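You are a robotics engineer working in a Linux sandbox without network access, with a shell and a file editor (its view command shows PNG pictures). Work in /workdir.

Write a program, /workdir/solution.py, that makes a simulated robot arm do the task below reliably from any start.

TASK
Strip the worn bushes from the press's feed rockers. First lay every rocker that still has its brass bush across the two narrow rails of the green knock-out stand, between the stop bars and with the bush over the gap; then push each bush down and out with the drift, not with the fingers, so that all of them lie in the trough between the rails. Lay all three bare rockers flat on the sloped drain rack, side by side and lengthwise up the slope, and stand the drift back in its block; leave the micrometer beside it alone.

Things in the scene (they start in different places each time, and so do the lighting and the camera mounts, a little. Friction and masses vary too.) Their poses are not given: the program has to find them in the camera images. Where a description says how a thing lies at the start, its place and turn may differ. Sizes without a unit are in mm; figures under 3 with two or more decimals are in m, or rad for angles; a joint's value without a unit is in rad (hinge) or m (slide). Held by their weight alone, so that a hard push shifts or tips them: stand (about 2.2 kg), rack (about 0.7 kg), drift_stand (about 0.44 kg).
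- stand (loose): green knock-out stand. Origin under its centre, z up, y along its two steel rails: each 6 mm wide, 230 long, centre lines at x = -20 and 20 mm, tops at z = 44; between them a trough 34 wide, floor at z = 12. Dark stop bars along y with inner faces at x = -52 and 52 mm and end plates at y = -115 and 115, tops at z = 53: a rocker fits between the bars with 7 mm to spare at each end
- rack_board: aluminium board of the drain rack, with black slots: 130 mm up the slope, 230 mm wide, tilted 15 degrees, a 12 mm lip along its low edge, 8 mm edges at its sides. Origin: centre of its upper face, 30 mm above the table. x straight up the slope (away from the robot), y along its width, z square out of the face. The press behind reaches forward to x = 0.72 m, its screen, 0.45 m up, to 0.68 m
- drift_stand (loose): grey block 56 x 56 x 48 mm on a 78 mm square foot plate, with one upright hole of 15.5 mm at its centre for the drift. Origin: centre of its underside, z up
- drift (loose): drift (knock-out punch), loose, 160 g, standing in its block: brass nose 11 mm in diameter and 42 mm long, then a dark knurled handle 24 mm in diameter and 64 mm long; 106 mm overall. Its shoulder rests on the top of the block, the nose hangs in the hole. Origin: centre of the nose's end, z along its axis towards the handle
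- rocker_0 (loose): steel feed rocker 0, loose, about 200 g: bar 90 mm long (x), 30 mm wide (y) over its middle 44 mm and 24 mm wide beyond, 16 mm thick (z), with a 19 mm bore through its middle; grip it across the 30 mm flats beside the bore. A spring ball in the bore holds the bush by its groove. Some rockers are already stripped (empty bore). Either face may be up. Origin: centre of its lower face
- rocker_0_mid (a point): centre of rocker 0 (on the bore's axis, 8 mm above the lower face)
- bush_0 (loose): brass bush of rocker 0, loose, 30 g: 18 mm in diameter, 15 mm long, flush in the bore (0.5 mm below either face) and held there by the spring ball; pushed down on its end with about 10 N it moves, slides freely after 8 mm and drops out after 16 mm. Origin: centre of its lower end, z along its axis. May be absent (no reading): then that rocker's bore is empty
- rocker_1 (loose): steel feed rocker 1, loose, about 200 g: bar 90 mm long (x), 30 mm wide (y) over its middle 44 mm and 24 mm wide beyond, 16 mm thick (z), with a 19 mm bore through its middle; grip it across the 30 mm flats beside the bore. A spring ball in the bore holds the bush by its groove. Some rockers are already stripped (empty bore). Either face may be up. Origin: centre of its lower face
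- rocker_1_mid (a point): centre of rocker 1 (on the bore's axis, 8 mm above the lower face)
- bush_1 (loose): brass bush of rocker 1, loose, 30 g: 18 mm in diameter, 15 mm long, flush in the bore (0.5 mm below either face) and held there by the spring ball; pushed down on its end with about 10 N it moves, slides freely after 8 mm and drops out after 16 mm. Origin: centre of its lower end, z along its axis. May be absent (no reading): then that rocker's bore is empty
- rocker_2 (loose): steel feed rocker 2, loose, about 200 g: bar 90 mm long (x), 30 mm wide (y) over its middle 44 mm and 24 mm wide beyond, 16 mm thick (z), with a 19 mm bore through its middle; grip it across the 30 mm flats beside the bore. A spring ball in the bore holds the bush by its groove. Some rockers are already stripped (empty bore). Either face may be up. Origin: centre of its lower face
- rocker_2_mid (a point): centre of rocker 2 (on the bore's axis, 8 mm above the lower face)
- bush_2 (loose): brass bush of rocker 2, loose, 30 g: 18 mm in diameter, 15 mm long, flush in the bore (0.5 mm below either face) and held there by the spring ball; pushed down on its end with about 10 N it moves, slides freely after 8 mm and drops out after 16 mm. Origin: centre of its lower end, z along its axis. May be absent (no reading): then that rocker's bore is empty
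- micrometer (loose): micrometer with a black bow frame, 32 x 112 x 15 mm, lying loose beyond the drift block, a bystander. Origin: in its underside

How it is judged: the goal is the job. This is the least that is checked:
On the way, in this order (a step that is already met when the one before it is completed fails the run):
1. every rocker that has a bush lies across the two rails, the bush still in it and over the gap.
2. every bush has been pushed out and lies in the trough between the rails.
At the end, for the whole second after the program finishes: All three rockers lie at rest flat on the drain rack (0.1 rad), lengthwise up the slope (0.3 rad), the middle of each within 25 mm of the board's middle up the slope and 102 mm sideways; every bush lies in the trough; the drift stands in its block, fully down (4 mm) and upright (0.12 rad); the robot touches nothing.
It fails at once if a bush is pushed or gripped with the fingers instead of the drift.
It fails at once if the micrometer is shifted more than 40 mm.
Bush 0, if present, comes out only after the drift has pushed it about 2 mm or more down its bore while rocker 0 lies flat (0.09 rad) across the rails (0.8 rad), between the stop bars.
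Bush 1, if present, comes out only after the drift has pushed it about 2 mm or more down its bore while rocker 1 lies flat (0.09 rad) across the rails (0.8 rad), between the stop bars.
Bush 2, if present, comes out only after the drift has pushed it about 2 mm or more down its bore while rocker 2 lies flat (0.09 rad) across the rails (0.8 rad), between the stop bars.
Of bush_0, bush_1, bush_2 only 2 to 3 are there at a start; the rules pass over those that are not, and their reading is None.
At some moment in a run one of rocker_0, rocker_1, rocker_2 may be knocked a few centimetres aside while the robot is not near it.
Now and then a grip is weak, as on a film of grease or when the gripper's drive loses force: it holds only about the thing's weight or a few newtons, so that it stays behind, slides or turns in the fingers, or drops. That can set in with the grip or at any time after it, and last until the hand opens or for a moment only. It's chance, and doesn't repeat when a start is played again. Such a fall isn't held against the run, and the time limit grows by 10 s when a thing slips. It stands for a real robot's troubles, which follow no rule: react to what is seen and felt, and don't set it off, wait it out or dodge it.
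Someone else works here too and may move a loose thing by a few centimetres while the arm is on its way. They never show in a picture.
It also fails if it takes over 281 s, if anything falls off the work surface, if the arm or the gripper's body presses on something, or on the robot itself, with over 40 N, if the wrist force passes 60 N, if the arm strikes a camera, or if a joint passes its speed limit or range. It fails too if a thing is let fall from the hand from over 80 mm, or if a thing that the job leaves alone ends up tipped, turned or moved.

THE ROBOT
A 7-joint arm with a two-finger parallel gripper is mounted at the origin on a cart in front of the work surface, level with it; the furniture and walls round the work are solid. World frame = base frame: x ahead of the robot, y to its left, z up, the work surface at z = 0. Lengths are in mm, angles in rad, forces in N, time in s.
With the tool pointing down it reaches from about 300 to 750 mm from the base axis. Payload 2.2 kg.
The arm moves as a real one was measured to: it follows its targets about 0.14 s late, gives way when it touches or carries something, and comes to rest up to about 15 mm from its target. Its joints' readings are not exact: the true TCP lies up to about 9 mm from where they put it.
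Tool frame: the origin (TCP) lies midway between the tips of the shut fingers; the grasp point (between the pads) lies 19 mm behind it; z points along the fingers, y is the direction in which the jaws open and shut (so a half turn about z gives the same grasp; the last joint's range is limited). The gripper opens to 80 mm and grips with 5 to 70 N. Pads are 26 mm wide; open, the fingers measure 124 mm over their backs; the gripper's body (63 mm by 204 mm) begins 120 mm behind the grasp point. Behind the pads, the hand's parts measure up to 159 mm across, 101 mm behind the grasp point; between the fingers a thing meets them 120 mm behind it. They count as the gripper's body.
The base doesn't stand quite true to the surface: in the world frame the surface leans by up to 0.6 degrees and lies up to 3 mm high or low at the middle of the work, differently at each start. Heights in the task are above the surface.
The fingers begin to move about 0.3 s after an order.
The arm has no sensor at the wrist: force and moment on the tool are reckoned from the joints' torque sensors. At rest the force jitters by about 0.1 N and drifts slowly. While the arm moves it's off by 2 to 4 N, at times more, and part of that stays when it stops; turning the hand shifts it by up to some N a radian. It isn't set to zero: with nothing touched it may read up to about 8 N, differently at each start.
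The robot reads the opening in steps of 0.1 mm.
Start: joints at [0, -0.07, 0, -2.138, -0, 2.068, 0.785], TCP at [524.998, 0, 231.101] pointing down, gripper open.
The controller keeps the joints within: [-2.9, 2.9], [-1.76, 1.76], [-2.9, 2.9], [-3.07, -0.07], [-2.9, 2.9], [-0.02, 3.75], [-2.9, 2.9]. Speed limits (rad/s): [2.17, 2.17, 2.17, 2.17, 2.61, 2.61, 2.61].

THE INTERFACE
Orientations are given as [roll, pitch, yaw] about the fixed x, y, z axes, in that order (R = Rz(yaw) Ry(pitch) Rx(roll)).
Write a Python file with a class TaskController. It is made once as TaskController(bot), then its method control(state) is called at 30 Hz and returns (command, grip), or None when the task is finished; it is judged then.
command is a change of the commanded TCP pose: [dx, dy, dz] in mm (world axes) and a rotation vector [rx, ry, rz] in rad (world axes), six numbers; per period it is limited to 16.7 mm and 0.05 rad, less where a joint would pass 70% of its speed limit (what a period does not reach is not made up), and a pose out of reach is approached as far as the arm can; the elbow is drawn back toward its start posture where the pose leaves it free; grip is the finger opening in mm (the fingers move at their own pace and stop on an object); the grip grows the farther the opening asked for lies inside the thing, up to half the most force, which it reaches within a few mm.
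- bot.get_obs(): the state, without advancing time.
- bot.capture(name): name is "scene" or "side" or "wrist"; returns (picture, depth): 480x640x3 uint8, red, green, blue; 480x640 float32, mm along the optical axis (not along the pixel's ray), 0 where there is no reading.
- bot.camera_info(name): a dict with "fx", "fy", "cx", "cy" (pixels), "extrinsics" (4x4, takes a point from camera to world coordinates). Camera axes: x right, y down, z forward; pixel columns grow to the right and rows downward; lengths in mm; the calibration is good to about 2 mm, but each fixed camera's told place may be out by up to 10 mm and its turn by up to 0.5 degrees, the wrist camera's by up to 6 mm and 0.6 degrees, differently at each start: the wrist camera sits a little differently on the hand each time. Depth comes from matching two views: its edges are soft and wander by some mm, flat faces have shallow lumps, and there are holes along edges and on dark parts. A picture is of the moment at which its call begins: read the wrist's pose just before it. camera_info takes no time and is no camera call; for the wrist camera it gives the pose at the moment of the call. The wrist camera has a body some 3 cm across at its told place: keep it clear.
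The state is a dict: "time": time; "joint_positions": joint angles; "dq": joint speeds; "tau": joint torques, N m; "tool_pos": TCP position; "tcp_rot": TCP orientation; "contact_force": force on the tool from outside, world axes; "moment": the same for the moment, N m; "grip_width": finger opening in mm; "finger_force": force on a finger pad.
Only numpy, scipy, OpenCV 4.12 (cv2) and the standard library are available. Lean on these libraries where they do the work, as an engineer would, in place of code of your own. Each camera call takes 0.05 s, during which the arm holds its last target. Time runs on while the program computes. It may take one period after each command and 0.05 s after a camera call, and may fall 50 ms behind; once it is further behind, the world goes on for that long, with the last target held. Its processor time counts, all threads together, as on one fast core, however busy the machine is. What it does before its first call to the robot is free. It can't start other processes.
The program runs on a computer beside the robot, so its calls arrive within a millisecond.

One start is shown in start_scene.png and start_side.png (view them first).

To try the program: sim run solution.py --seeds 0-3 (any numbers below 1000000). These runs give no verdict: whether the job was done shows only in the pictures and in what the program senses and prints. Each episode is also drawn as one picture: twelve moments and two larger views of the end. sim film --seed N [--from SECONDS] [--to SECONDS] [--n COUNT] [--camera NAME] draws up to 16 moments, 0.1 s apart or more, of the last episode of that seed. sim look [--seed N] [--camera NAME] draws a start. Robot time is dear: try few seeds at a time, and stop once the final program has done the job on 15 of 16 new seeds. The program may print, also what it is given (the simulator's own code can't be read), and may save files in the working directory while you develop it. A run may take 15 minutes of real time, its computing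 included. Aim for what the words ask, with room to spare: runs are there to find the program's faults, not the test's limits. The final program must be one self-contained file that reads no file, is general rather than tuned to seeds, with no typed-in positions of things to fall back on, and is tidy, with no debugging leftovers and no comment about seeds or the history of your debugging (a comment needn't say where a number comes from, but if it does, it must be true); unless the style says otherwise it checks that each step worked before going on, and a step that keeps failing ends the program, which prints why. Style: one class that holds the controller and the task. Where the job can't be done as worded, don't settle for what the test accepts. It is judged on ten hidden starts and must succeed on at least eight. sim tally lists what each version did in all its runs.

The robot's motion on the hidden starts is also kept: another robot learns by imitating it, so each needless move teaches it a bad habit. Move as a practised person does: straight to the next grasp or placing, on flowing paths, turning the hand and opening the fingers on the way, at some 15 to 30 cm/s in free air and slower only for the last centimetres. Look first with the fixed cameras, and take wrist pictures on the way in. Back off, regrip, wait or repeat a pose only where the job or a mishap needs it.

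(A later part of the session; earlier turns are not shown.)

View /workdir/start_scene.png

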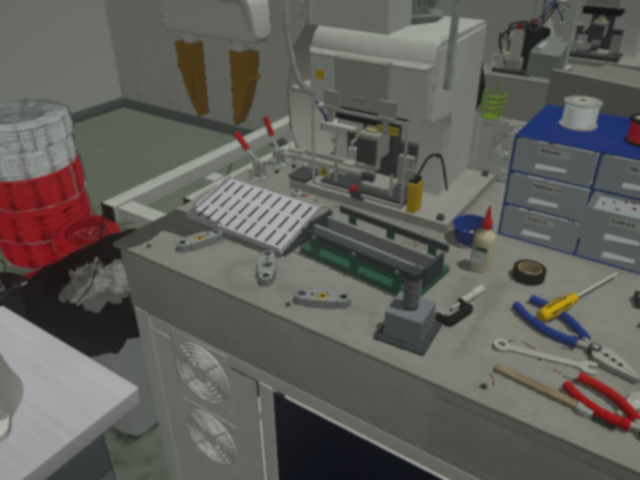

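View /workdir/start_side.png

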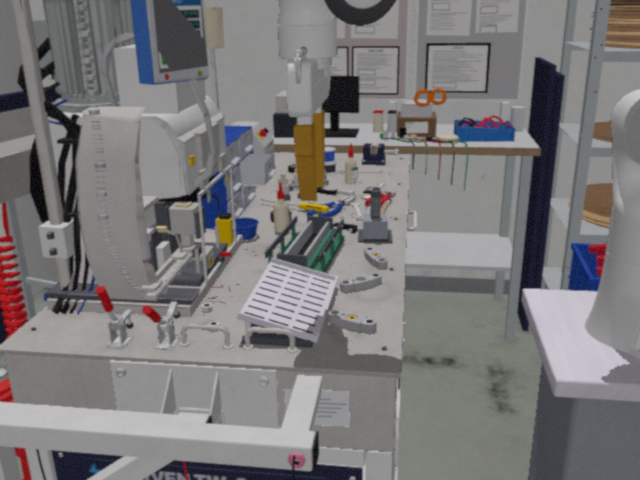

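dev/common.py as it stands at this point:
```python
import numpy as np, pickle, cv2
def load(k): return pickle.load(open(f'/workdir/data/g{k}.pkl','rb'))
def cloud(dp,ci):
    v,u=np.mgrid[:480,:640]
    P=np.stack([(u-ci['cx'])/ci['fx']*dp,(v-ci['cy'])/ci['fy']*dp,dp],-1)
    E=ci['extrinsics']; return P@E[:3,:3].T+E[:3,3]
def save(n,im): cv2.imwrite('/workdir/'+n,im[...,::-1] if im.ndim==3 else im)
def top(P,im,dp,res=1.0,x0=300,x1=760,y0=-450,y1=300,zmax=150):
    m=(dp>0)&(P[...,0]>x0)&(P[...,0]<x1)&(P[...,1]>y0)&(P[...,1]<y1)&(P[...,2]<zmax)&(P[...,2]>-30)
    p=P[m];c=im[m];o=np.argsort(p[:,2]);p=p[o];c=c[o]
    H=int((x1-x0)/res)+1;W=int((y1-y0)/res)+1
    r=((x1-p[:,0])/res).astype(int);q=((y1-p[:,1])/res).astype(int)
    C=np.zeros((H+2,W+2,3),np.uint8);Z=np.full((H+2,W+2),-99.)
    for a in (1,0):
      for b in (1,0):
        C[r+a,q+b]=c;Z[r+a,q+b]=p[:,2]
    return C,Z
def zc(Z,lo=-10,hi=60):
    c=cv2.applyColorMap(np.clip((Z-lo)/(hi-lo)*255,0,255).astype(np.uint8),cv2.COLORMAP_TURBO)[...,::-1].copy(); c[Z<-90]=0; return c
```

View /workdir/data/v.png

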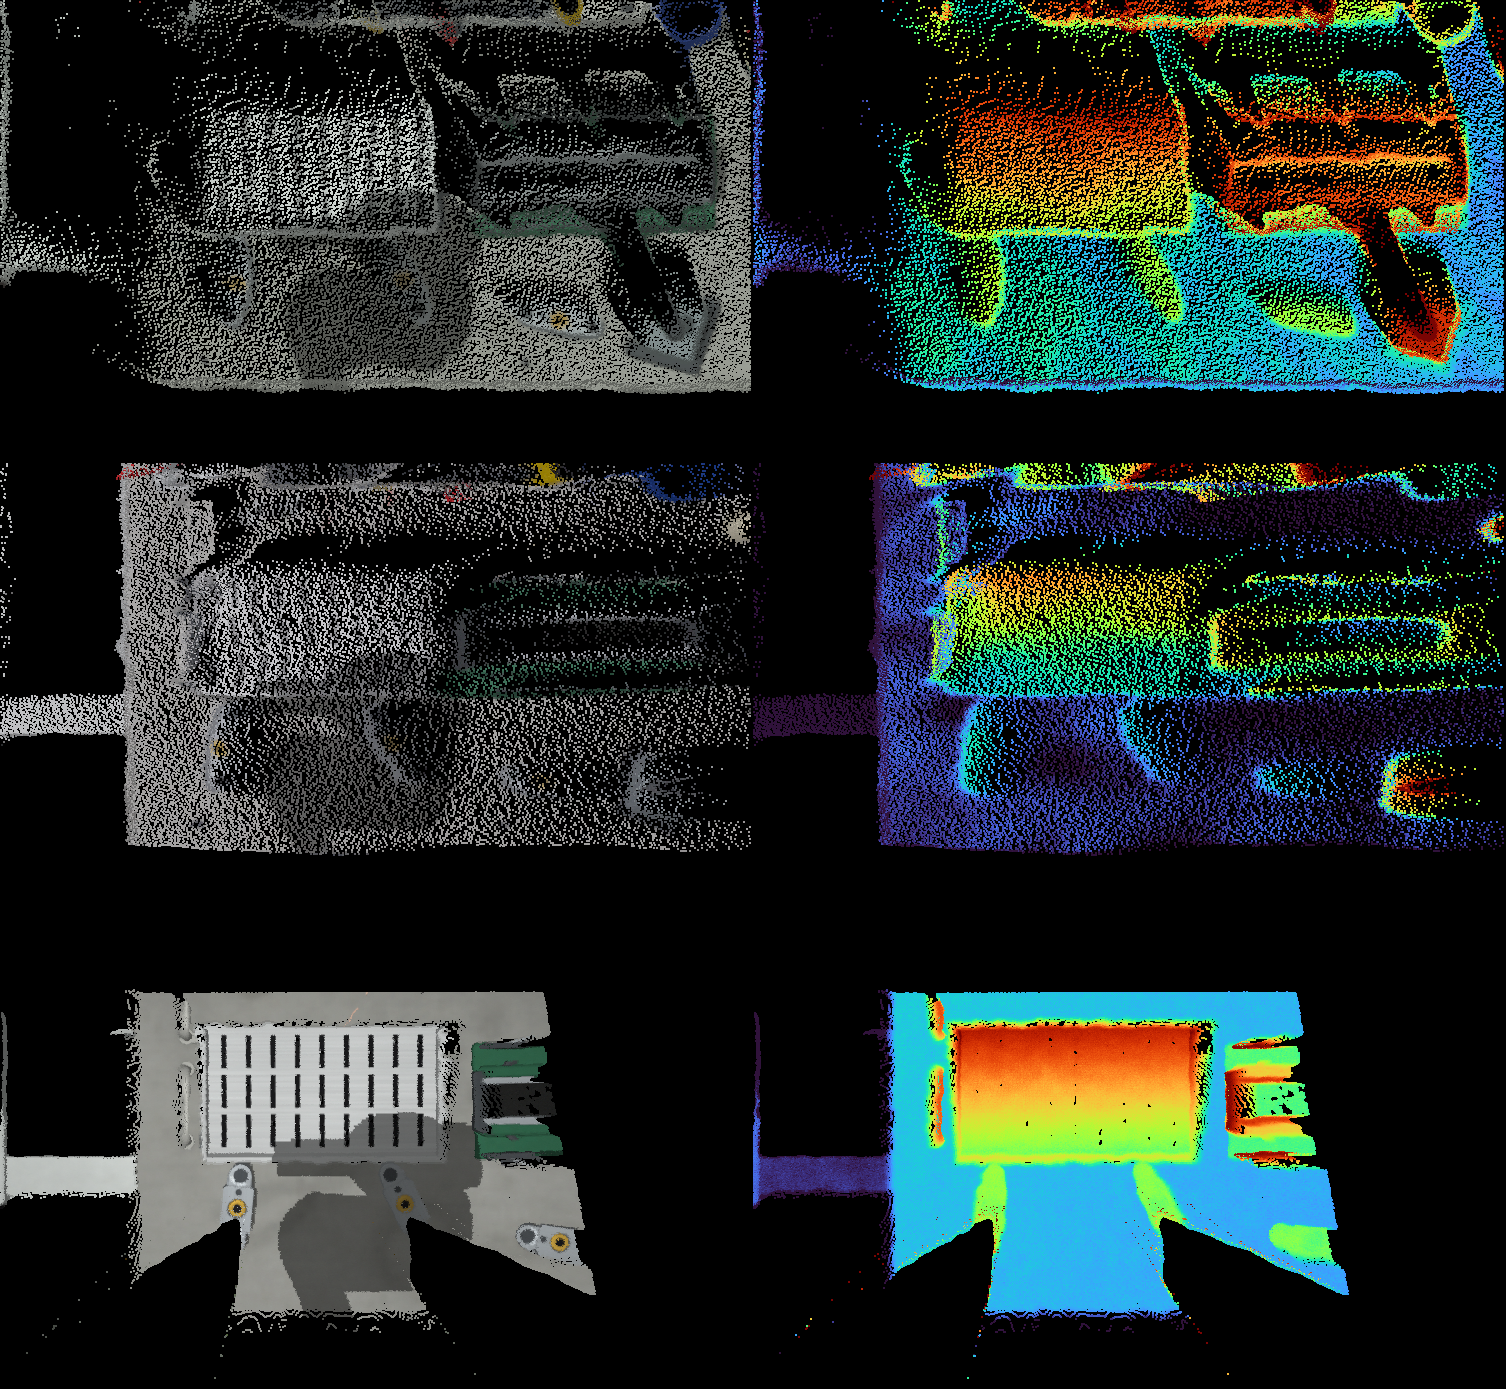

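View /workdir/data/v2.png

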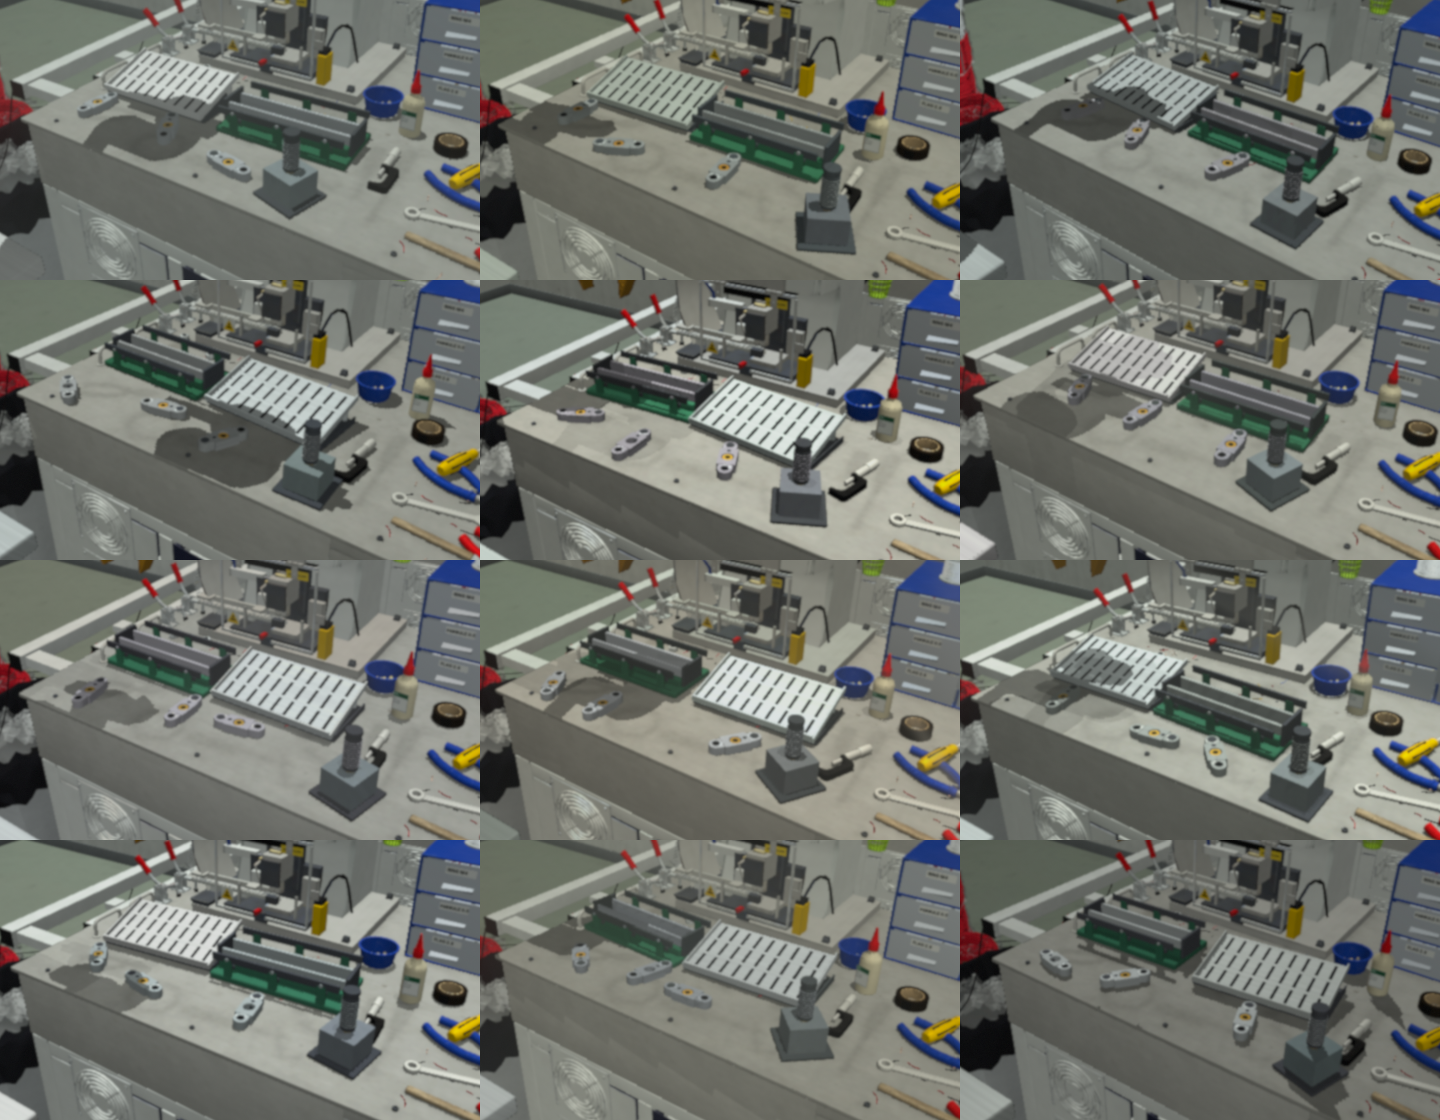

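```bash
cd /workdir; cat > dev/exp1.py <<'E'
import numpy as np, pickle, os, time
from scipy.spatial.transform import Rotation as Ro
def Rd(yaw,tilt=0): return Ro.from_euler('xyz',[np.pi,tilt,yaw])
class TaskController:
    def __init__(s,bot):
        s.bot=bot; s.g=s.run(); s.log=[]; s.pics=[]; s.grip=80; s.p=None
    def control(s,st):
        s.st=st
        if s.p is None: s.p=st['tool_pos'].copy(); s.R=Ro.from_euler('xyz',st['tcp_rot'])
        try: p,R=next(s.g)
        except StopIteration:
            pickle.dump((s.log,s.pics),open('data/e1.pkl','wb')); return None
        c=np.r_[p-s.p,(R*s.R.inv()).as_rotvec()]; s.p=p.copy(); s.R=R
        s.log.append(dict(st,cp=p.copy(),cr=R.as_rotvec(),cg=s.grip))
        return c,s.grip
    def pic(s,tag,n='wrist'):
        st=s.bot.get_obs(); ci=s.bot.camera_info(n); im,dp=s.bot.capture(n); s.pics.append((tag,im,dp,ci,st))
    def mv(s,p,yaw,T,pics=()):
        p0=s.p.copy();R0=s.R;dr=(Rd(yaw)*R0.inv()).as_rotvec();N=int(T*30)
        for i in range(1,N+1):
            u=i/N;h=u**3*(10-15*u+6*u*u)
            if i in pics: s.pic('moving')
            yield p0+(np.array(p)-p0)*h,Ro.from_rotvec(dr*h)*R0
    def wait(s,T):
        for i in range(int(T*30)): yield s.p,s.R
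    def run(s):
        s.pic('start')
        s.grip=50
        yield from s.mv([477,63,90],0,1.2,(18,)); yield from s.wait(.7); s.pic('rockA')
        yield from s.mv([477,63,45],0,.6); yield from s.wait(.7); s.pic('rockA low')
        # slow ramps to see friction
        for d in ([12,0,0],[-12,0,0],[0,12,0],[0,-12,0],[0,0,12],[0,0,-12]):
            p0=s.p.copy()
            for i in range(24): yield p0+np.array(d)*(i+1)/24,s.R
            yield from s.wait(.3)
        s.pic('rockA low2')
        s.grip=30
        yield from s.mv([444,-260,90],1.4,2.0,(30,45)); yield from s.wait(.7); s.pic('rockC')
        s.grip=0
        yield from s.mv([587,-305,130],0,1.5); yield from s.wait(.7); s.pic('stand')
        s.grip=60
        yield from s.mv([440,-380,160],0,1.2); yield from s.wait(.7); s.pic('drift')
        s.grip=80
        yield from s.mv([595,-22,130],0,2.0); yield from s.wait(.7); s.pic('rack')
E
sim run dev/exp1.py --seeds 0; cd dev; cat > v3.py <<'E'
from common import *
from scipy.spatial.transform import Rotation as Ro
np.set_printoptions(precision=2,suppress=True,linewidth=200)
log,pics=pickle.load(open('../data/e1.pkl','rb'))
for l in log[::3]:
    print('%.2f'%l['time'],l['cp'],l['tool_pos']-l['cp'],np.degrees((Ro.from_euler('xyz',l['tcp_rot'])*Ro.from_rotvec(l['cr']).inv()).as_rotvec()),l['contact_force'],l['grip_width'],l['cg'])
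ims=[p[1] for p in pics]
while len(ims)%3: ims.append(ims[0]*0)
save('data/v.png',np.vstack([np.hstack(ims[i:i+3]) for i in range(0,len(ims),3)]))
E
python3 v3.py
```

View /workdir/data/v.png

```text
seed 0: ran (21.15 s)
  peaks (forces smoothed over 0.04 s; joint_speed as a share of its limit): {'wrist_N': 1.36, 'joint_speed': 0.69}
seed 0 drawn, picture: /workdir/pics/film_13_0.png
1 run
0.00 [525.16   0.02 230.76] [ 0.01 -0.01  0.03] [-0.  0. -0.] [ 1.59  1.   -1.54] 80.497 50
0.15 [524.61   0.73 229.16] [ 0.56 -0.73  1.63] [ 0. -0. -0.] [ 1.61  0.98 -1.51] 80.497 50
0.25 [522.58   3.39 223.22] [ 2.51 -3.39  7.46] [-0.    0.01 -0.  ] [ 1.71  0.75 -1.38] 80.497 50
0.35 [518.67   8.5  211.79] [ 5.2  -8.33 17.06] [-0.    0.15  0.02] [ 0.68 -0.54 -0.49] 80.497 50
0.45 [513.    15.92 195.21] [  9.11 -14.01  27.42] [-0.01  0.15  0.21] [ 0.6  -0.18 -1.39] 74.336 50
0.55 [506.06  24.99 174.94] [ 12.96 -18.48  35.44] [-0.04  0.1   0.52] [ 1.07  0.78 -0.91] 64.74100000000001 50
0.70 [498.58  34.78 153.08] [ 12.17 -15.98  29.55] [-0.08  0.18  0.73] [ 0.53  1.39 -3.14] 51.712 50
0.80 [491.37  44.2  132.01] [ 13.16 -17.19  32.84] [-0.1   0.33  0.81] [ 1.45  1.49 -1.81] 50.196999999999996 50
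0.90 [485.21  52.26 114.01] [ 13.42 -16.89  32.69] [-0.1   0.25  0.81] [ 1.82  1.95 -2.38] 49.995 50
1.00 [480.68  58.19 100.76] [ 11.11 -14.15  27.01] [-0.08  0.24  0.81] [ 0.48  1.61 -2.56] 49.995 50
1.10 [478.04  61.64  93.03] [ 6.98 -9.86 17.59] [-0.05  0.33  0.82] [ 0.88  1.67 -3.03] 49.995 50
1.20 [477.08  62.9   90.22] [ 2.72 -5.58  7.66] [-0.03  0.47  0.83] [ 1.76  2.48 -3.31] 49.995 50
1.30 [477.  63.  90.] [-0.04 -2.94  0.87] [-0.01  0.59  0.83] [-0.31  1.14 -1.11] 49.995 50
1.40 [477.  63.  90.] [-0.69 -2.31 -1.03] [-0.01  0.61  0.82] [ 0.46  1.92 -2.6 ] 49.995 50
1.50 [477.  63.  90.] [-0.33 -2.28 -0.93] [-0.    0.55  0.81] [ 1.06  1.83 -1.93] 49.995 50
1.60 [477.  63.  90.] [-0.19 -2.26 -0.89] [0.   0.52 0.82] [ 0.87  1.86 -1.91] 49.995 50
1.70 [477.  63.  90.] [-0.16 -2.25 -0.89] [0.   0.52 0.82] [ 0.98  1.89 -2.07] 49.995 50
1.80 [477.  63.  90.] [-0.15 -2.25 -0.89] [0.   0.51 0.82] [ 1.16  1.93 -2.2 ] 49.995 50
1.90 [477.  63.  90.] [-0.16 -2.23 -0.89] [0.   0.51 0.82] [ 1.32  1.95 -2.31] 49.995 50
2.00 [477.    63.    89.93] [-0.16 -2.12 -0.81] [0.   0.51 0.83] [ 1.51  2.33 -2.58] 49.995 50
2.15 [477.    63.    86.56] [-0.17 -1.99  2.56] [0.   0.51 0.83] [ 1.29  2.57 -3.22] 49.995 50
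2.25 [477.    63.    76.57] [ 0.18 -1.93 12.49] [0.01 0.43 0.83] [ 0.41  2.43 -2.4 ] 49.995 50
2.35 [477.    63.    62.85] [ 0.84 -1.79 23.7 ] [0.05 0.18 0.81] [ 1.35  0.74 -3.01] 49.995 50
2.45 [477.    63.    51.07] [ 0.88 -1.57 27.43] [ 0.12 -0.05  0.79] [ 0.81  1.99 -0.85] 49.995 50
2.55 [477.    63.    45.52] [ 0.05 -1.36 20.53] [ 0.19 -0.04  0.75] [ 1.52  1.26 -1.65] 49.995 50
2.65 [477.  63.  45.] [-1.02 -1.25  8.75] [0.23 0.2  0.73] [ 1.09  1.14 -3.26] 49.995 50
2.75 [477.  63.  45.] [-1.88 -1.29  0.68] [0.25 0.46 0.71] [ 0.32  0.82 -2.62] 49.995 50
2.85 [477.  63.  45.] [-2.37 -1.4  -2.22] [0.24 0.58 0.69] [ 0.43  0.53 -2.38] 49.995 50
2.95 [477.  63.  45.] [-2.23 -1.4  -2.26] [0.24 0.56 0.7 ] [ 1.03  1.04 -1.33] 49.995 50
3.05 [477.  63.  45.] [-2.11 -1.32 -2.22] [0.23 0.53 0.71] [ 1.54  1.31 -2.1 ] 49.995 50
3.15 [477.  63.  45.] [-2.09 -1.29 -2.22] [0.23 0.53 0.72] [ 1.66  1.07 -2.27] 49.995 50
3.25 [477.  63.  45.] [-2.09 -1.3  -2.22] [0.22 0.53 0.72] [ 1.71  1.02 -1.95] 49.995 50
3.35 [477.5  63.   45. ] [-2.58 -1.33 -2.22] [0.21 0.53 0.72] [ 1.54  1.06 -1.89] 49.995 50
3.50 [479.  63.  45.] [-4.05 -1.38 -2.22] [0.2  0.52 0.72] [ 1.07  1.41 -1.76] 49.995 50
3.60 [480.5  63.   45. ] [-5.41 -1.47 -2.18] [0.2  0.5  0.71] [ 0.83  1.38 -2.32] 49.995 50
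3.70 [482.  63.  45.] [-6.63 -1.63 -2.05] [0.2  0.47 0.69] [ 0.71  1.44 -2.79] 49.995 50
3.80 [483.5  63.   45. ] [-7.28 -1.74 -1.55] [0.2  0.39 0.67] [ 0.49  0.82 -2.6 ] 49.995 50
3.90 [485.  63.  45.] [-7.45 -1.77 -0.75] [0.21 0.26 0.65] [ 0.4   0.89 -2.39] 49.995 50
4.00 [486.5  63.   45. ] [-7.47 -1.78  0.15] [0.22 0.12 0.63] [-0.78  2.44 -1.83] 49.995 50
4.10 [488.  63.  45.] [-7.49 -1.78  0.98] [ 0.23 -0.02  0.61] [-0.12  2.48 -2.48] 49.995 50
4.20 [489.  63.  45.] [-6.98 -1.75  1.47] [ 0.24 -0.12  0.6 ] [ 0.25  2.81 -2.3 ] 49.995 50
4.30 [489.  63.  45.] [-5.56 -1.71  1.56] [ 0.24 -0.18  0.58] [ 1.79  1.65 -3.56] 49.995 50
4.40 [489.  63.  45.] [-4.73 -1.69  1.31] [ 0.24 -0.19  0.57] [-0.06  1.18 -4.34] 49.995 50
4.50 [488.5  63.   45. ] [-3.96 -1.69  0.96] [ 0.24 -0.17  0.57] [ 0.55  1.08 -3.28] 49.995 50
4.60 [487.  63.  45.] [-2.49 -1.67  0.76] [ 0.23 -0.15  0.57] [ 0.36  1.07 -2.97] 49.995 50
4.70 [485.5  63.   45. ] [-1.01 -1.58  0.74] [ 0.23 -0.15  0.59] [-0.    1.25 -2.84] 49.995 50
4.80 [484.  63.  45.] [ 0.48 -1.42  0.74] [ 0.23 -0.15  0.61] [-0.06  1.13 -3.01] 49.995 50
4.90 [482.5  63.   45. ] [ 1.95 -1.24  0.74] [ 0.22 -0.15  0.63] [-0.02  1.09 -3.21] 49.995 50
5.00 [481.  63.  45.] [ 3.43 -1.07  0.74] [ 0.22 -0.15  0.65] [-0.38  1.08 -3.4 ] 49.995 50
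5.10 [479.5  63.   45. ] [ 4.88 -0.91  0.72] [ 0.22 -0.14  0.67] [-0.19  0.94 -2.98] 49.995 50
5.20 [478.  63.  45.] [ 5.92 -0.81  0.44] [ 0.21 -0.1   0.69] [-0.71  0.36 -2.24] 49.995 50
5.30 [477.  63.  45.] [ 5.81 -0.79 -0.23] [0.19 0.   0.71] [ 0.98  1.36 -2.7 ] 49.995 50
5.40 [477.  63.  45.] [ 4.51 -0.81 -1.03] [0.18 0.13 0.73] [ 0.75  1.55 -2.51] 49.995 50
5.50 [477.  63.  45.] [ 3.74 -0.84 -1.5 ] [0.16 0.2  0.74] [ 0.87  0.88 -2.53] 49.995 50
5.60 [477.   63.5  45. ] [ 3.58 -1.36 -1.6 ] [0.16 0.22 0.74] [ 0.86  0.77 -2.46] 49.995 50
5.70 [477.  65.  45.] [ 3.57 -2.8  -1.6 ] [0.16 0.22 0.75] [ 0.99  0.37 -2.78] 49.995 50
5.80 [477.   66.5  45. ] [ 3.49 -3.67 -1.6 ] [0.16 0.22 0.76] [ 0.69  1.27 -2.75] 49.995 50
5.90 [477.  68.  45.] [ 3.32 -3.92 -1.6 ] [0.16 0.22 0.77] [ 1.11  0.57 -2.42] 49.995 50
6.00 [477.   69.5  45. ] [ 3.11 -3.88 -1.61] [0.16 0.22 0.77] [ 1.44  1.54 -2.69] 49.995 50
6.10 [477.  71.  45.] [ 2.9  -3.81 -1.6 ] [0.15 0.22 0.77] [ 0.81  2.7  -3.81] 49.995 50
6.20 [477.   72.5  45. ] [ 2.7  -3.84 -1.6 ] [0.15 0.22 0.76] [ 2.05  1.34 -3.03] 49.995 50
6.30 [477.  74.  45.] [ 2.5  -3.95 -1.6 ] [0.15 0.22 0.76] [ 1.31  1.72 -3.29] 49.995 50
6.40 [477.  75.  45.] [ 2.29 -3.61 -1.6 ] [0.15 0.22 0.75] [ 1.8   1.13 -2.33] 49.995 50
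6.50 [477.  75.  45.] [ 2.11 -2.34 -1.6 ] [0.15 0.22 0.75] [ 0.67  1.12 -1.7 ] 49.995 50
6.60 [477.  75.  45.] [ 1.99 -1.58 -1.6 ] [0.15 0.22 0.76] [ 0.77  1.19 -1.95] 49.995 50
6.70 [477.   74.5  45. ] [ 1.95 -0.9  -1.6 ] [0.15 0.22 0.77] [ 0.62  1.83 -2.01] 49.995 50
6.80 [477.  73.  45.] [ 1.96  0.59 -1.6 ] [0.15 0.22 0.76] [ 0.35  1.95 -2.07] 49.995 50
6.90 [477.   71.5  45. ] [ 2.01  1.79 -1.6 ] [0.15 0.22 0.73] [ 0.41  2.29 -1.11] 49.995 50
7.00 [477.  70.  45.] [ 2.14  2.41 -1.6 ] [0.14 0.22 0.63] [-0.32  2.1  -2.66] 49.995 50
7.10 [477.   68.5  45. ] [ 2.32  2.67 -1.61] [0.12 0.22 0.5 ] [-0.46  2.53 -2.16] 49.995 50
7.20 [477.  67.  45.] [ 2.51  2.87 -1.61] [0.1  0.21 0.35] [ 0.95  3.49 -2.23] 49.995 50
7.30 [477.   65.5  45. ] [ 2.69  3.14 -1.61] [0.08 0.21 0.22] [ 1.58  1.2  -3.16] 49.995 50
7.40 [477.  64.  45.] [ 2.85  3.46 -1.61] [0.07 0.21 0.09] [ 1.41  1.08 -2.7 ] 49.995 50
7.50 [477.  63.  45.] [ 3.01  3.31 -1.62] [ 0.05  0.21 -0.04] [ 2.37  1.68 -2.55] 49.995 50
7.60 [477.  63.  45.] [ 3.16  2.25 -1.62] [ 0.04  0.2  -0.16] [ 2.8   2.42 -3.01] 49.995 50
7.70 [477.  63.  45.] [ 3.23  1.72 -1.62] [ 0.03  0.2  -0.22] [ 2.66  2.93 -3.13] 49.995 50
7.80 [477.   63.   45.5] [ 3.24  1.64 -2.12] [ 0.03  0.2  -0.23] [ 2.85  3.24 -3.35] 49.995 50
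7.90 [477.  63.  47.] [ 3.24  1.64 -3.62] [ 0.03  0.2  -0.23] [ 2.85  3.15 -3.29] 49.995 50
8.00 [477.   63.   48.5] [ 3.24  1.64 -5.11] [ 0.03  0.2  -0.23] [ 2.83  3.12 -3.27] 49.995 50
8.10 [477.  63.  50.] [ 3.23  1.64 -6.62] [ 0.03  0.2  -0.23] [ 2.97  3.23 -3.26] 49.995 50
8.20 [477.   63.   51.5] [ 3.24  1.65 -8.12] [ 0.03  0.2  -0.23] [ 2.92  3.13 -3.25] 49.995 50
8.30 [477.  63.  53.] [ 3.24  1.64 -9.61] [ 0.03  0.2  -0.23] [ 2.82  3.12 -3.24] 49.995 50
8.40 [477.   63.   54.5] [  3.43   1.66 -10.8 ] [ 0.03  0.17 -0.23] [ 1.81  2.99 -3.01] 49.995 50
8.50 [477.  63.  56.] [  3.87   1.72 -11.4 ] [ 0.04  0.08 -0.23] [ 2.53  2.66 -2.86] 49.995 50
8.60 [477.  63.  57.] [  4.02   1.73 -11.07] [ 0.05  0.03 -0.23] [ 1.82  1.47 -3.43] 49.995 50
8.70 [477.  63.  57.] [ 4.06  1.73 -9.54] [ 0.05  0.01 -0.23] [ 0.49  1.79 -2.4 ] 49.995 50
8.80 [477.  63.  57.] [ 4.18  1.74 -8.39] [ 0.05 -0.03 -0.23] [ 1.44  1.77 -2.92] 49.995 50
8.90 [477.   63.   56.5] [ 4.26  1.74 -7.41] [ 0.05 -0.05 -0.23] [ 0.94  2.05 -2.84] 49.995 50
9.00 [477.  63.  55.] [ 4.26  1.75 -5.89] [ 0.06 -0.05 -0.23] [ 0.92  1.81 -2.6 ] 49.995 50
9.10 [477.   63.   53.5] [ 4.26  1.75 -4.39] [ 0.06 -0.05 -0.23] [ 0.63  1.71 -2.87] 49.995 50
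9.20 [477.  63.  52.] [ 4.26  1.75 -2.89] [ 0.05 -0.05 -0.23] [ 0.73  1.65 -2.61] 49.995 50
9.30 [477.   63.   50.5] [ 4.27  1.75 -1.38] [ 0.06 -0.05 -0.23] [ 0.7   1.62 -2.49] 49.995 50
9.40 [477.  63.  49.] [4.23 1.75 0.09] [ 0.05 -0.04 -0.23] [ 0.63  1.59 -2.63] 49.995 50
9.50 [477.   63.   47.5] [3.86 1.69 1.36] [ 0.05 -0.01 -0.23] [ 1.32  1.46 -3.27] 49.995 50
9.60 [477.  63.  46.] [3.11 1.58 2.39] [ 0.04  0.06 -0.23] [ 0.4   0.68 -2.36] 49.995 50
9.70 [477.  63.  45.] [2.19 1.43 2.81] [ 0.03  0.15 -0.23] [ 0.78 -0.46 -2.52] 49.995 50
9.80 [477.  63.  45.] [1.34 1.32 2.28] [ 0.02  0.24 -0.23] [ 1.12 -0.25 -2.03] 49.995 50
9.90 [477.  63.  45.] [0.89 1.25 2.  ] [ 0.01  0.28 -0.23] [ 1.11 -0.07 -1.01] 49.995 50
10.00 [477.    62.99  45.  ] [0.81 1.25 1.94] [ 0.01  0.29 -0.24] [ 1.1  -0.54 -0.73] 49.995 30
10.15 [476.91  62.14  45.12] [0.9  2.08 1.82] [ 0.01  0.29 -0.45] [ 1.24 -0.23 -0.56] 49.995 30
10.25 [476.56  58.73  45.6 ] [1.26 5.34 1.35] [ 0.    0.29 -1.31] [ 1.25 -0.33 -0.77] 49.995 30
10.35 [475.83  51.54  46.6 ] [ 1.98 11.56  0.26] [-0.01  0.3  -2.77] [ 0.52  0.38 -0.82] 49.995 30
10.45 [474.64  39.9   48.22] [ 3.09 19.9  -1.67] [-0.06  0.34 -4.43] [ 0.6   3.88 -2.84] 43.833999999999996 30
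10.55 [472.98  23.64  50.48] [ 4.69 29.06 -4.48] [-0.14  0.42 -6.22] [-0.34  3.25 -1.4 ] 34.239 30
10.65 [470.87   2.98  53.36] [ 6.91 37.12 -8.03] [-0.22  0.51 -8.03] [ 0.03  2.65 -1.99] 30.502000000000002 30
10.75 [468.37 -21.5   56.77] [  9.62  43.03 -11.75] [-0.31  0.57 -9.75] [-1.8   2.25 -2.84] 30.098 30
10.85 [465.56 -48.96  60.6 ] [ 12.33  46.7  -14.48] [ -0.37   0.49 -11.24] [-1.9   3.5  -2.65] 29.997 30
10.95 [462.56 -78.37  64.7 ] [ 14.37  48.37 -15.8 ] [ -0.43   0.3  -12.38] [-0.69  2.2  -3.15] 29.997 30
11.10 [ 459.47 -108.59   68.91] [ 12.85  34.67 -13.82] [ -0.51   0.18 -10.59] [-4.38 -1.35 -3.05] 29.997 30
11.20 [ 456.42 -138.4    73.06] [ 11.9   41.79 -14.29] [ -0.54   0.12 -12.87] [-5.17  1.58 -3.31] 29.997 30
11.30 [ 453.54 -166.63   76.99] [  9.85  48.28 -15.16] [ -0.57   0.09 -13.47] [-5.81  2.03 -2.07] 29.997 30
11.40 [ 450.93 -192.21   80.56] [  7.12  49.03 -15.36] [ -0.62   0.1  -13.01] [-6.33 -0.08 -3.  ] 29.997 30
11.50 [ 448.68 -214.22   83.62] [  4.57  44.15 -13.93] [ -0.69   0.09 -11.92] [-7.25 -0.87 -1.96] 29.997 30
11.65 [ 446.86 -231.99   86.1 ] [ 0.25 26.12 -7.96] [-0.72 -0.05 -8.26] [-7.25 -3.76 -1.82] 29.997 30
11.75 [ 445.52 -245.17   87.93] [-1.03 24.2  -5.4 ] [-0.77 -0.15 -7.85] [-9.08 -3.06 -2.6 ] 29.997 30
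11.85 [ 444.63 -253.79   89.14] [-1.75 22.23 -3.  ] [-0.76 -0.22 -6.41] [-8.41 -3.44 -3.05] 29.997 30
11.95 [ 444.17 -258.36   89.77] [-2.42 17.73 -0.97] [-0.77 -0.27 -4.75] [-7.31 -3.42 -2.57] 29.997 30
12.05 [ 444.01 -259.89   89.98] [-3.2  11.97  0.17] [-0.82 -0.25 -3.31] [-9.4  -3.6  -2.92] 29.997 30
12.15 [ 444. -260.   90.] [-3.75  7.59  0.33] [-0.86 -0.2  -2.38] [-7.72 -4.07 -2.62] 29.997 30
12.25 [ 444. -260.   90.] [-3.63  6.27 -0.13] [-0.86 -0.16 -1.97] [-9.72 -2.75 -2.33] 29.997 30
12.35 [ 444. -260.   90.] [-3.12  6.91 -0.67] [-0.83 -0.12 -1.8 ] [-10.31  -2.15  -1.34] 29.997 30
12.45 [ 444. -260.   90.] [-2.61  7.89 -0.96] [-0.8  -0.1  -1.68] [-9.75 -3.07 -2.58] 29.997 30
12.55 [ 444. -260.   90.] [-2.32  8.42 -1.02] [-0.77 -0.11 -1.63] [-8.4  -3.22 -2.  ] 29.997 30
12.65 [ 444. -260.   90.] [-2.23  8.51 -1.02] [-0.74 -0.13 -1.63] [-8.34 -3.08 -2.15] 29.997 30
12.75 [ 444. -260.   90.] [-2.22  8.44 -1.02] [-0.72 -0.14 -1.65] [-8.44 -2.86 -2.01] 29.997 30
12.85 [ 444.02 -260.     90.  ] [-2.24  8.39 -1.04] [-0.7  -0.15 -1.66] [-8.03 -2.81 -2.01] 29.997 0
13.00 [ 444.88 -260.28   90.24] [-3.07  8.69 -1.29] [-0.67 -0.16 -1.19] [-7.87 -3.14 -1.92] 29.997 0
13.10 [ 448.2  -261.32   91.18] [-6.18  9.64 -2.06] [-0.66 -0.17  0.67] [-7.85 -2.75 -2.12] 29.997 0
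13.20 [ 454.93 -263.44   93.06] [-12.04  10.87  -3.17] [-0.67 -0.17  4.05] [-9.19 -3.89 -2.06] 29.997 0
13.30 [ 465.26 -266.69   95.95] [-19.42  12.39  -4.25] [-0.7  -0.16  7.59] [-10.27  -4.3   -2.74] 23.836 0
13.40 [ 478.87 -270.97   99.75] [-26.65  14.4   -5.  ] [-0.75 -0.17 10.93] [-12.27  -1.66  -2.81] 14.241 0
13.50 [ 494.98 -276.04  104.26] [-32.81  16.16  -5.32] [-0.8  -0.2  13.73] [-8.46 -0.66 -1.46] 4.343000000000001 0
13.60 [ 512.52 -281.56  109.17] [-37.39  16.95  -5.27] [-0.83 -0.23 15.91] [-7.83 -1.07 -1.99] 0.505 0
13.70 [ 530.27 -287.15  114.13] [-39.92  16.66  -5.  ] [-0.83 -0.25 17.58] [-7.33 -0.92 -3.3 ] 0.505 0
13.80 [ 546.99 -292.41  118.81] [-39.73  16.07  -4.59] [-0.78 -0.28 18.46] [-4.69  0.13 -1.7 ] 0.505 0
13.90 [ 561.53 -296.99  122.88] [-36.54  15.88  -4.14] [-0.67 -0.32 18.07] [-6.34  1.42 -2.82] 0.505 0
14.00 [ 573.02 -300.6   126.09] [-31.23  15.17  -3.71] [-0.59 -0.32 16.21] [-0.57  1.96 -2.87] 0.505 0
14.10 [ 580.96 -303.1   128.31] [-24.63  13.54  -3.28] [-0.55 -0.28 13.39] [-1.53  1.32 -1.39] 0.505 0
14.20 [ 585.35 -304.48  129.54] [-17.51  11.28  -2.88] [-0.55 -0.22 10.19] [-2.02  1.68 -3.39] 0.505 0
14.30 [ 586.88 -304.96  129.97] [-10.91   8.86  -2.63] [-0.57 -0.16  7.22] [-0.97  1.16 -2.24] 0.505 0
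14.40 [ 587. -305.  130.] [-6.23  6.9  -2.67] [-0.62 -0.1   5.18] [ 0.76 -0.22 -1.53] 0.505 0
14.50 [ 587. -305.  130.] [-4.06  5.94 -2.95] [-0.66 -0.05  4.26] [-0.12  1.56 -1.49] 0.505 0
14.60 [ 587. -305.  130.] [-3.42  5.67 -3.03] [-0.66 -0.03  3.89] [-0.57  0.63 -2.9 ] 0.505 0
14.70 [ 587. -305.  130.] [-3.34  5.65 -2.86] [-0.66 -0.03  3.72] [-0.42  1.35 -3.48] 0.505 0
14.80 [ 587. -305.  130.] [-3.23  5.76 -2.79] [-0.66 -0.04  3.64] [-0.27  1.1  -3.32] 0.505 0
14.90 [ 587. -305.  130.] [-2.94  6.34 -2.82] [-0.64 -0.05  3.6 ] [ 0.21  0.77 -2.89] 0.505 0
15.00 [ 587. -305.  130.] [-2.48  7.29 -2.9 ] [-0.59 -0.07  3.58] [-0.44  1.5  -3.07] 0.505 0
15.10 [ 586.97 -305.02  130.01] [-2.05  8.14 -3.03] [-0.5  -0.1   3.56] [-0.73  1.18 -1.86] 0.505 60
15.25 [ 585.3  -305.86  130.35] [-0.14  9.41 -3.49] [-0.37 -0.17  3.51] [-0.95  0.47 -1.49] 0.505 60
15.35 [ 579.1  -309.03  131.61] [ 5.89 12.29 -4.88] [-0.29 -0.2   3.46] [-0.58  0.63 -2.26] 0.505 60
15.45 [ 567.16 -315.12  134.05] [16.79 16.4  -7.39] [-0.24 -0.22  3.24] [ 0.    2.5  -2.67] 0.505 60
15.55 [ 549.86 -323.95  137.58] [ 31.04  19.74 -10.97] [-0.22 -0.21  2.69] [ 1.04  1.29 -3.32] 6.666 60
15.65 [ 528.69 -334.75  141.9 ] [ 44.05  21.91 -15.14] [-0.12 -0.08  2.12] [ 2.55  2.31 -3.62] 16.16 60
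15.75 [ 505.86 -346.4   146.56] [ 51.5   22.37 -18.02] [0.07 0.17 1.89] [ 1.58  2.14 -2.98] 26.159000000000002 60
15.85 [ 483.87 -357.62  151.05] [ 52.39  20.28 -18.19] [0.25 0.39 1.76] [ 0.13  1.86 -2.32] 36.158 60
15.95 [ 465.06 -367.21  154.88] [ 47.35  16.28 -15.89] [0.4  0.49 1.65] [ 0.08  0.83 -1.7 ] 46.157000000000004 60
16.05 [ 451.23 -374.27  157.71] [ 37.95  11.69 -12.31] [0.53 0.49 1.55] [-1.23  1.6  -1.81] 56.055 60
16.15 [ 443.16 -378.39  159.35] [26.54  7.51 -8.63] [0.64 0.42 1.48] [ 0.37  0.71 -3.58] 59.489 60
16.25 [ 440.23 -379.88  159.95] [15.78  4.52 -5.69] [0.71 0.33 1.45] [-0.55  0.2  -0.26] 59.893 60
16.35 [ 440. -380.  160.] [ 8.54  3.35 -4.06] [0.75 0.26 1.45] [-2.46  0.21 -0.8 ] 59.994 60
16.45 [ 440. -380.  160.] [ 5.99  3.94 -3.89] [0.75 0.25 1.48] [ 1.48  1.51 -2.85] 59.994 60
16.55 [ 440. -380.  160.] [ 6.14  5.22 -4.61] [0.74 0.27 1.62] [ 2.    2.34 -2.69] 59.994 60
16.65 [ 440. -380.  160.] [ 6.83  6.48 -5.18] [0.75 0.28 1.8 ] [ 0.38  2.79 -2.92] 59.994 60
16.75 [ 440. -380.  160.] [ 7.24  7.06 -5.37] [0.76 0.28 1.9 ] [-0.23  2.47 -3.09] 59.994 60
16.85 [ 440. -380.  160.] [ 7.26  7.03 -5.43] [0.76 0.28 1.93] [ 0.07  2.28 -3.03] 59.994 60
16.95 [ 440. -380.  160.] [ 7.08  6.79 -5.49] [0.77 0.27 1.94] [ 0.51  1.01 -3.51] 59.994 60
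17.05 [ 440.01 -379.98  160.  ] [ 6.92  6.59 -5.55] [0.78 0.27 1.95] [ 0.65  1.32 -2.45] 59.994 80
17.20 [ 440.41 -379.04  159.92] [ 6.47  5.59 -5.55] [0.79 0.26 1.97] [ 0.54  1.38 -2.43] 59.994 80
17.30 [ 442.05 -375.26  159.6 ] [ 5.07  2.11 -5.28] [0.8  0.25 2.03] [ 0.64  1.05 -2.6 ] 59.994 80
17.40 [ 445.5  -367.29  158.94] [ 2.65 -4.41 -4.91] [0.84 0.23 2.2 ] [ 0.04 -0.6  -2.67] 59.994 80
17.50 [ 451.09 -354.4   157.85] [ -0.48 -13.12  -4.7 ] [0.92 0.19 2.62] [-0.46 -1.77 -3.48] 66.155 80
17.60 [ 458.89 -336.37  156.34] [ -4.14 -22.91  -4.51] [1.04 0.15 2.87] [-1.21  0.87 -4.01] 75.75 80
17.70 [ 468.8  -313.48  154.43] [ -7.93 -32.77  -4.14] [1.16 0.12 2.9 ] [-0.53  1.89 -1.87] 79.48700000000001 80
17.80 [ 480.55 -286.35  152.15] [-11.02 -41.09  -3.56] [1.24 0.12 2.88] [-0.67  0.37 -2.08] 79.891 80
17.90 [ 493.73 -255.91  149.6 ] [-12.88 -46.6   -2.84] [1.29 0.14 2.88] [-0.35  0.56 -2.91] 79.992 80
18.00 [ 507.84 -223.31  146.87] [-13.8  -49.08  -2.17] [1.31 0.16 2.93] [-0.24  1.16 -1.69] 79.992 80
18.10 [ 522.34 -189.82  144.06] [-14.32 -49.03  -1.64] [1.31 0.2  2.99] [-0.72  0.   -2.01] 79.992 80
18.20 [ 536.65 -156.78  141.29] [-14.84 -46.92  -1.13] [1.29 0.24 3.05] [-0.53 -0.11 -2.62] 79.992 80
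18.30 [ 550.2  -125.48  138.67] [-16.07 -42.89   0.48] [1.21 0.23 3.1 ] [ 1.2   0.22 -1.49] 79.992 80
18.40 [562.47 -97.14 136.3 ] [-17.82 -37.27   3.01] [1.08 0.15 3.13] [ 0.79  0.89 -2.49] 79.992 80
18.50 [573.03 -72.74 134.25] [-20.15 -30.32   4.17] [0.94 0.05 3.17] [-1.14  1.28 -1.03] 79.992 80
18.60 [581.56 -53.05 132.6 ] [-21.53 -22.7    3.99] [0.83 0.05 3.2 ] [ 0.02  0.9  -3.5 ] 79.992 80
18.70 [587.88 -38.44 131.38] [-20.35 -14.95   3.31] [0.77 0.06 3.22] [ 0.27  0.39 -3.49] 79.992 80
18.80 [592.02 -28.88 130.58] [-16.94  -7.41   2.16] [ 0.77 -0.    3.22] [-0.5   1.59 -1.58] 79.992 80
18.90 [594.21 -23.82 130.15] [-12.71  -0.56   0.63] [ 0.79 -0.06  3.21] [ 2.28  1.4  -2.89] 79.992 80
19.00 [594.95 -22.13 130.01] [-8.78  5.15 -0.89] [ 0.85 -0.1   3.2 ] [-0.23  1.02 -2.4 ] 79.992 80
19.10 [595. -22. 130.] [-6.    8.67 -1.98] [ 0.92 -0.13  3.2 ] [ 1.04  2.21 -1.54] 79.992 80
19.20 [595. -22. 130.] [-4.67  9.34 -2.41] [ 0.94 -0.15  3.2 ] [-0.16  2.98 -2.3 ] 79.992 80
19.30 [595. -22. 130.] [-4.22  8.35 -2.34] [ 0.9  -0.18  3.12] [-0.53  2.43 -2.99] 79.992 80
19.40 [595. -22. 130.] [-4.02  7.29 -2.21] [ 0.83 -0.19  3.04] [-0.99  1.09 -3.58] 79.992 80
19.50 [595. -22. 130.] [-3.94  6.73 -2.2 ] [ 0.77 -0.2   3.01] [ 0.15  1.97 -2.92] 79.992 80
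19.60 [595. -22. 130.] [-3.93  6.59 -2.25] [ 0.71 -0.19  3.02] [ 0.93  2.69 -2.46] 79.992 80
19.70 [595. -22. 130.] [-3.92  6.55 -2.3 ] [ 0.65 -0.18  3.04] [ 0.69  2.56 -1.79] 79.992 80
```

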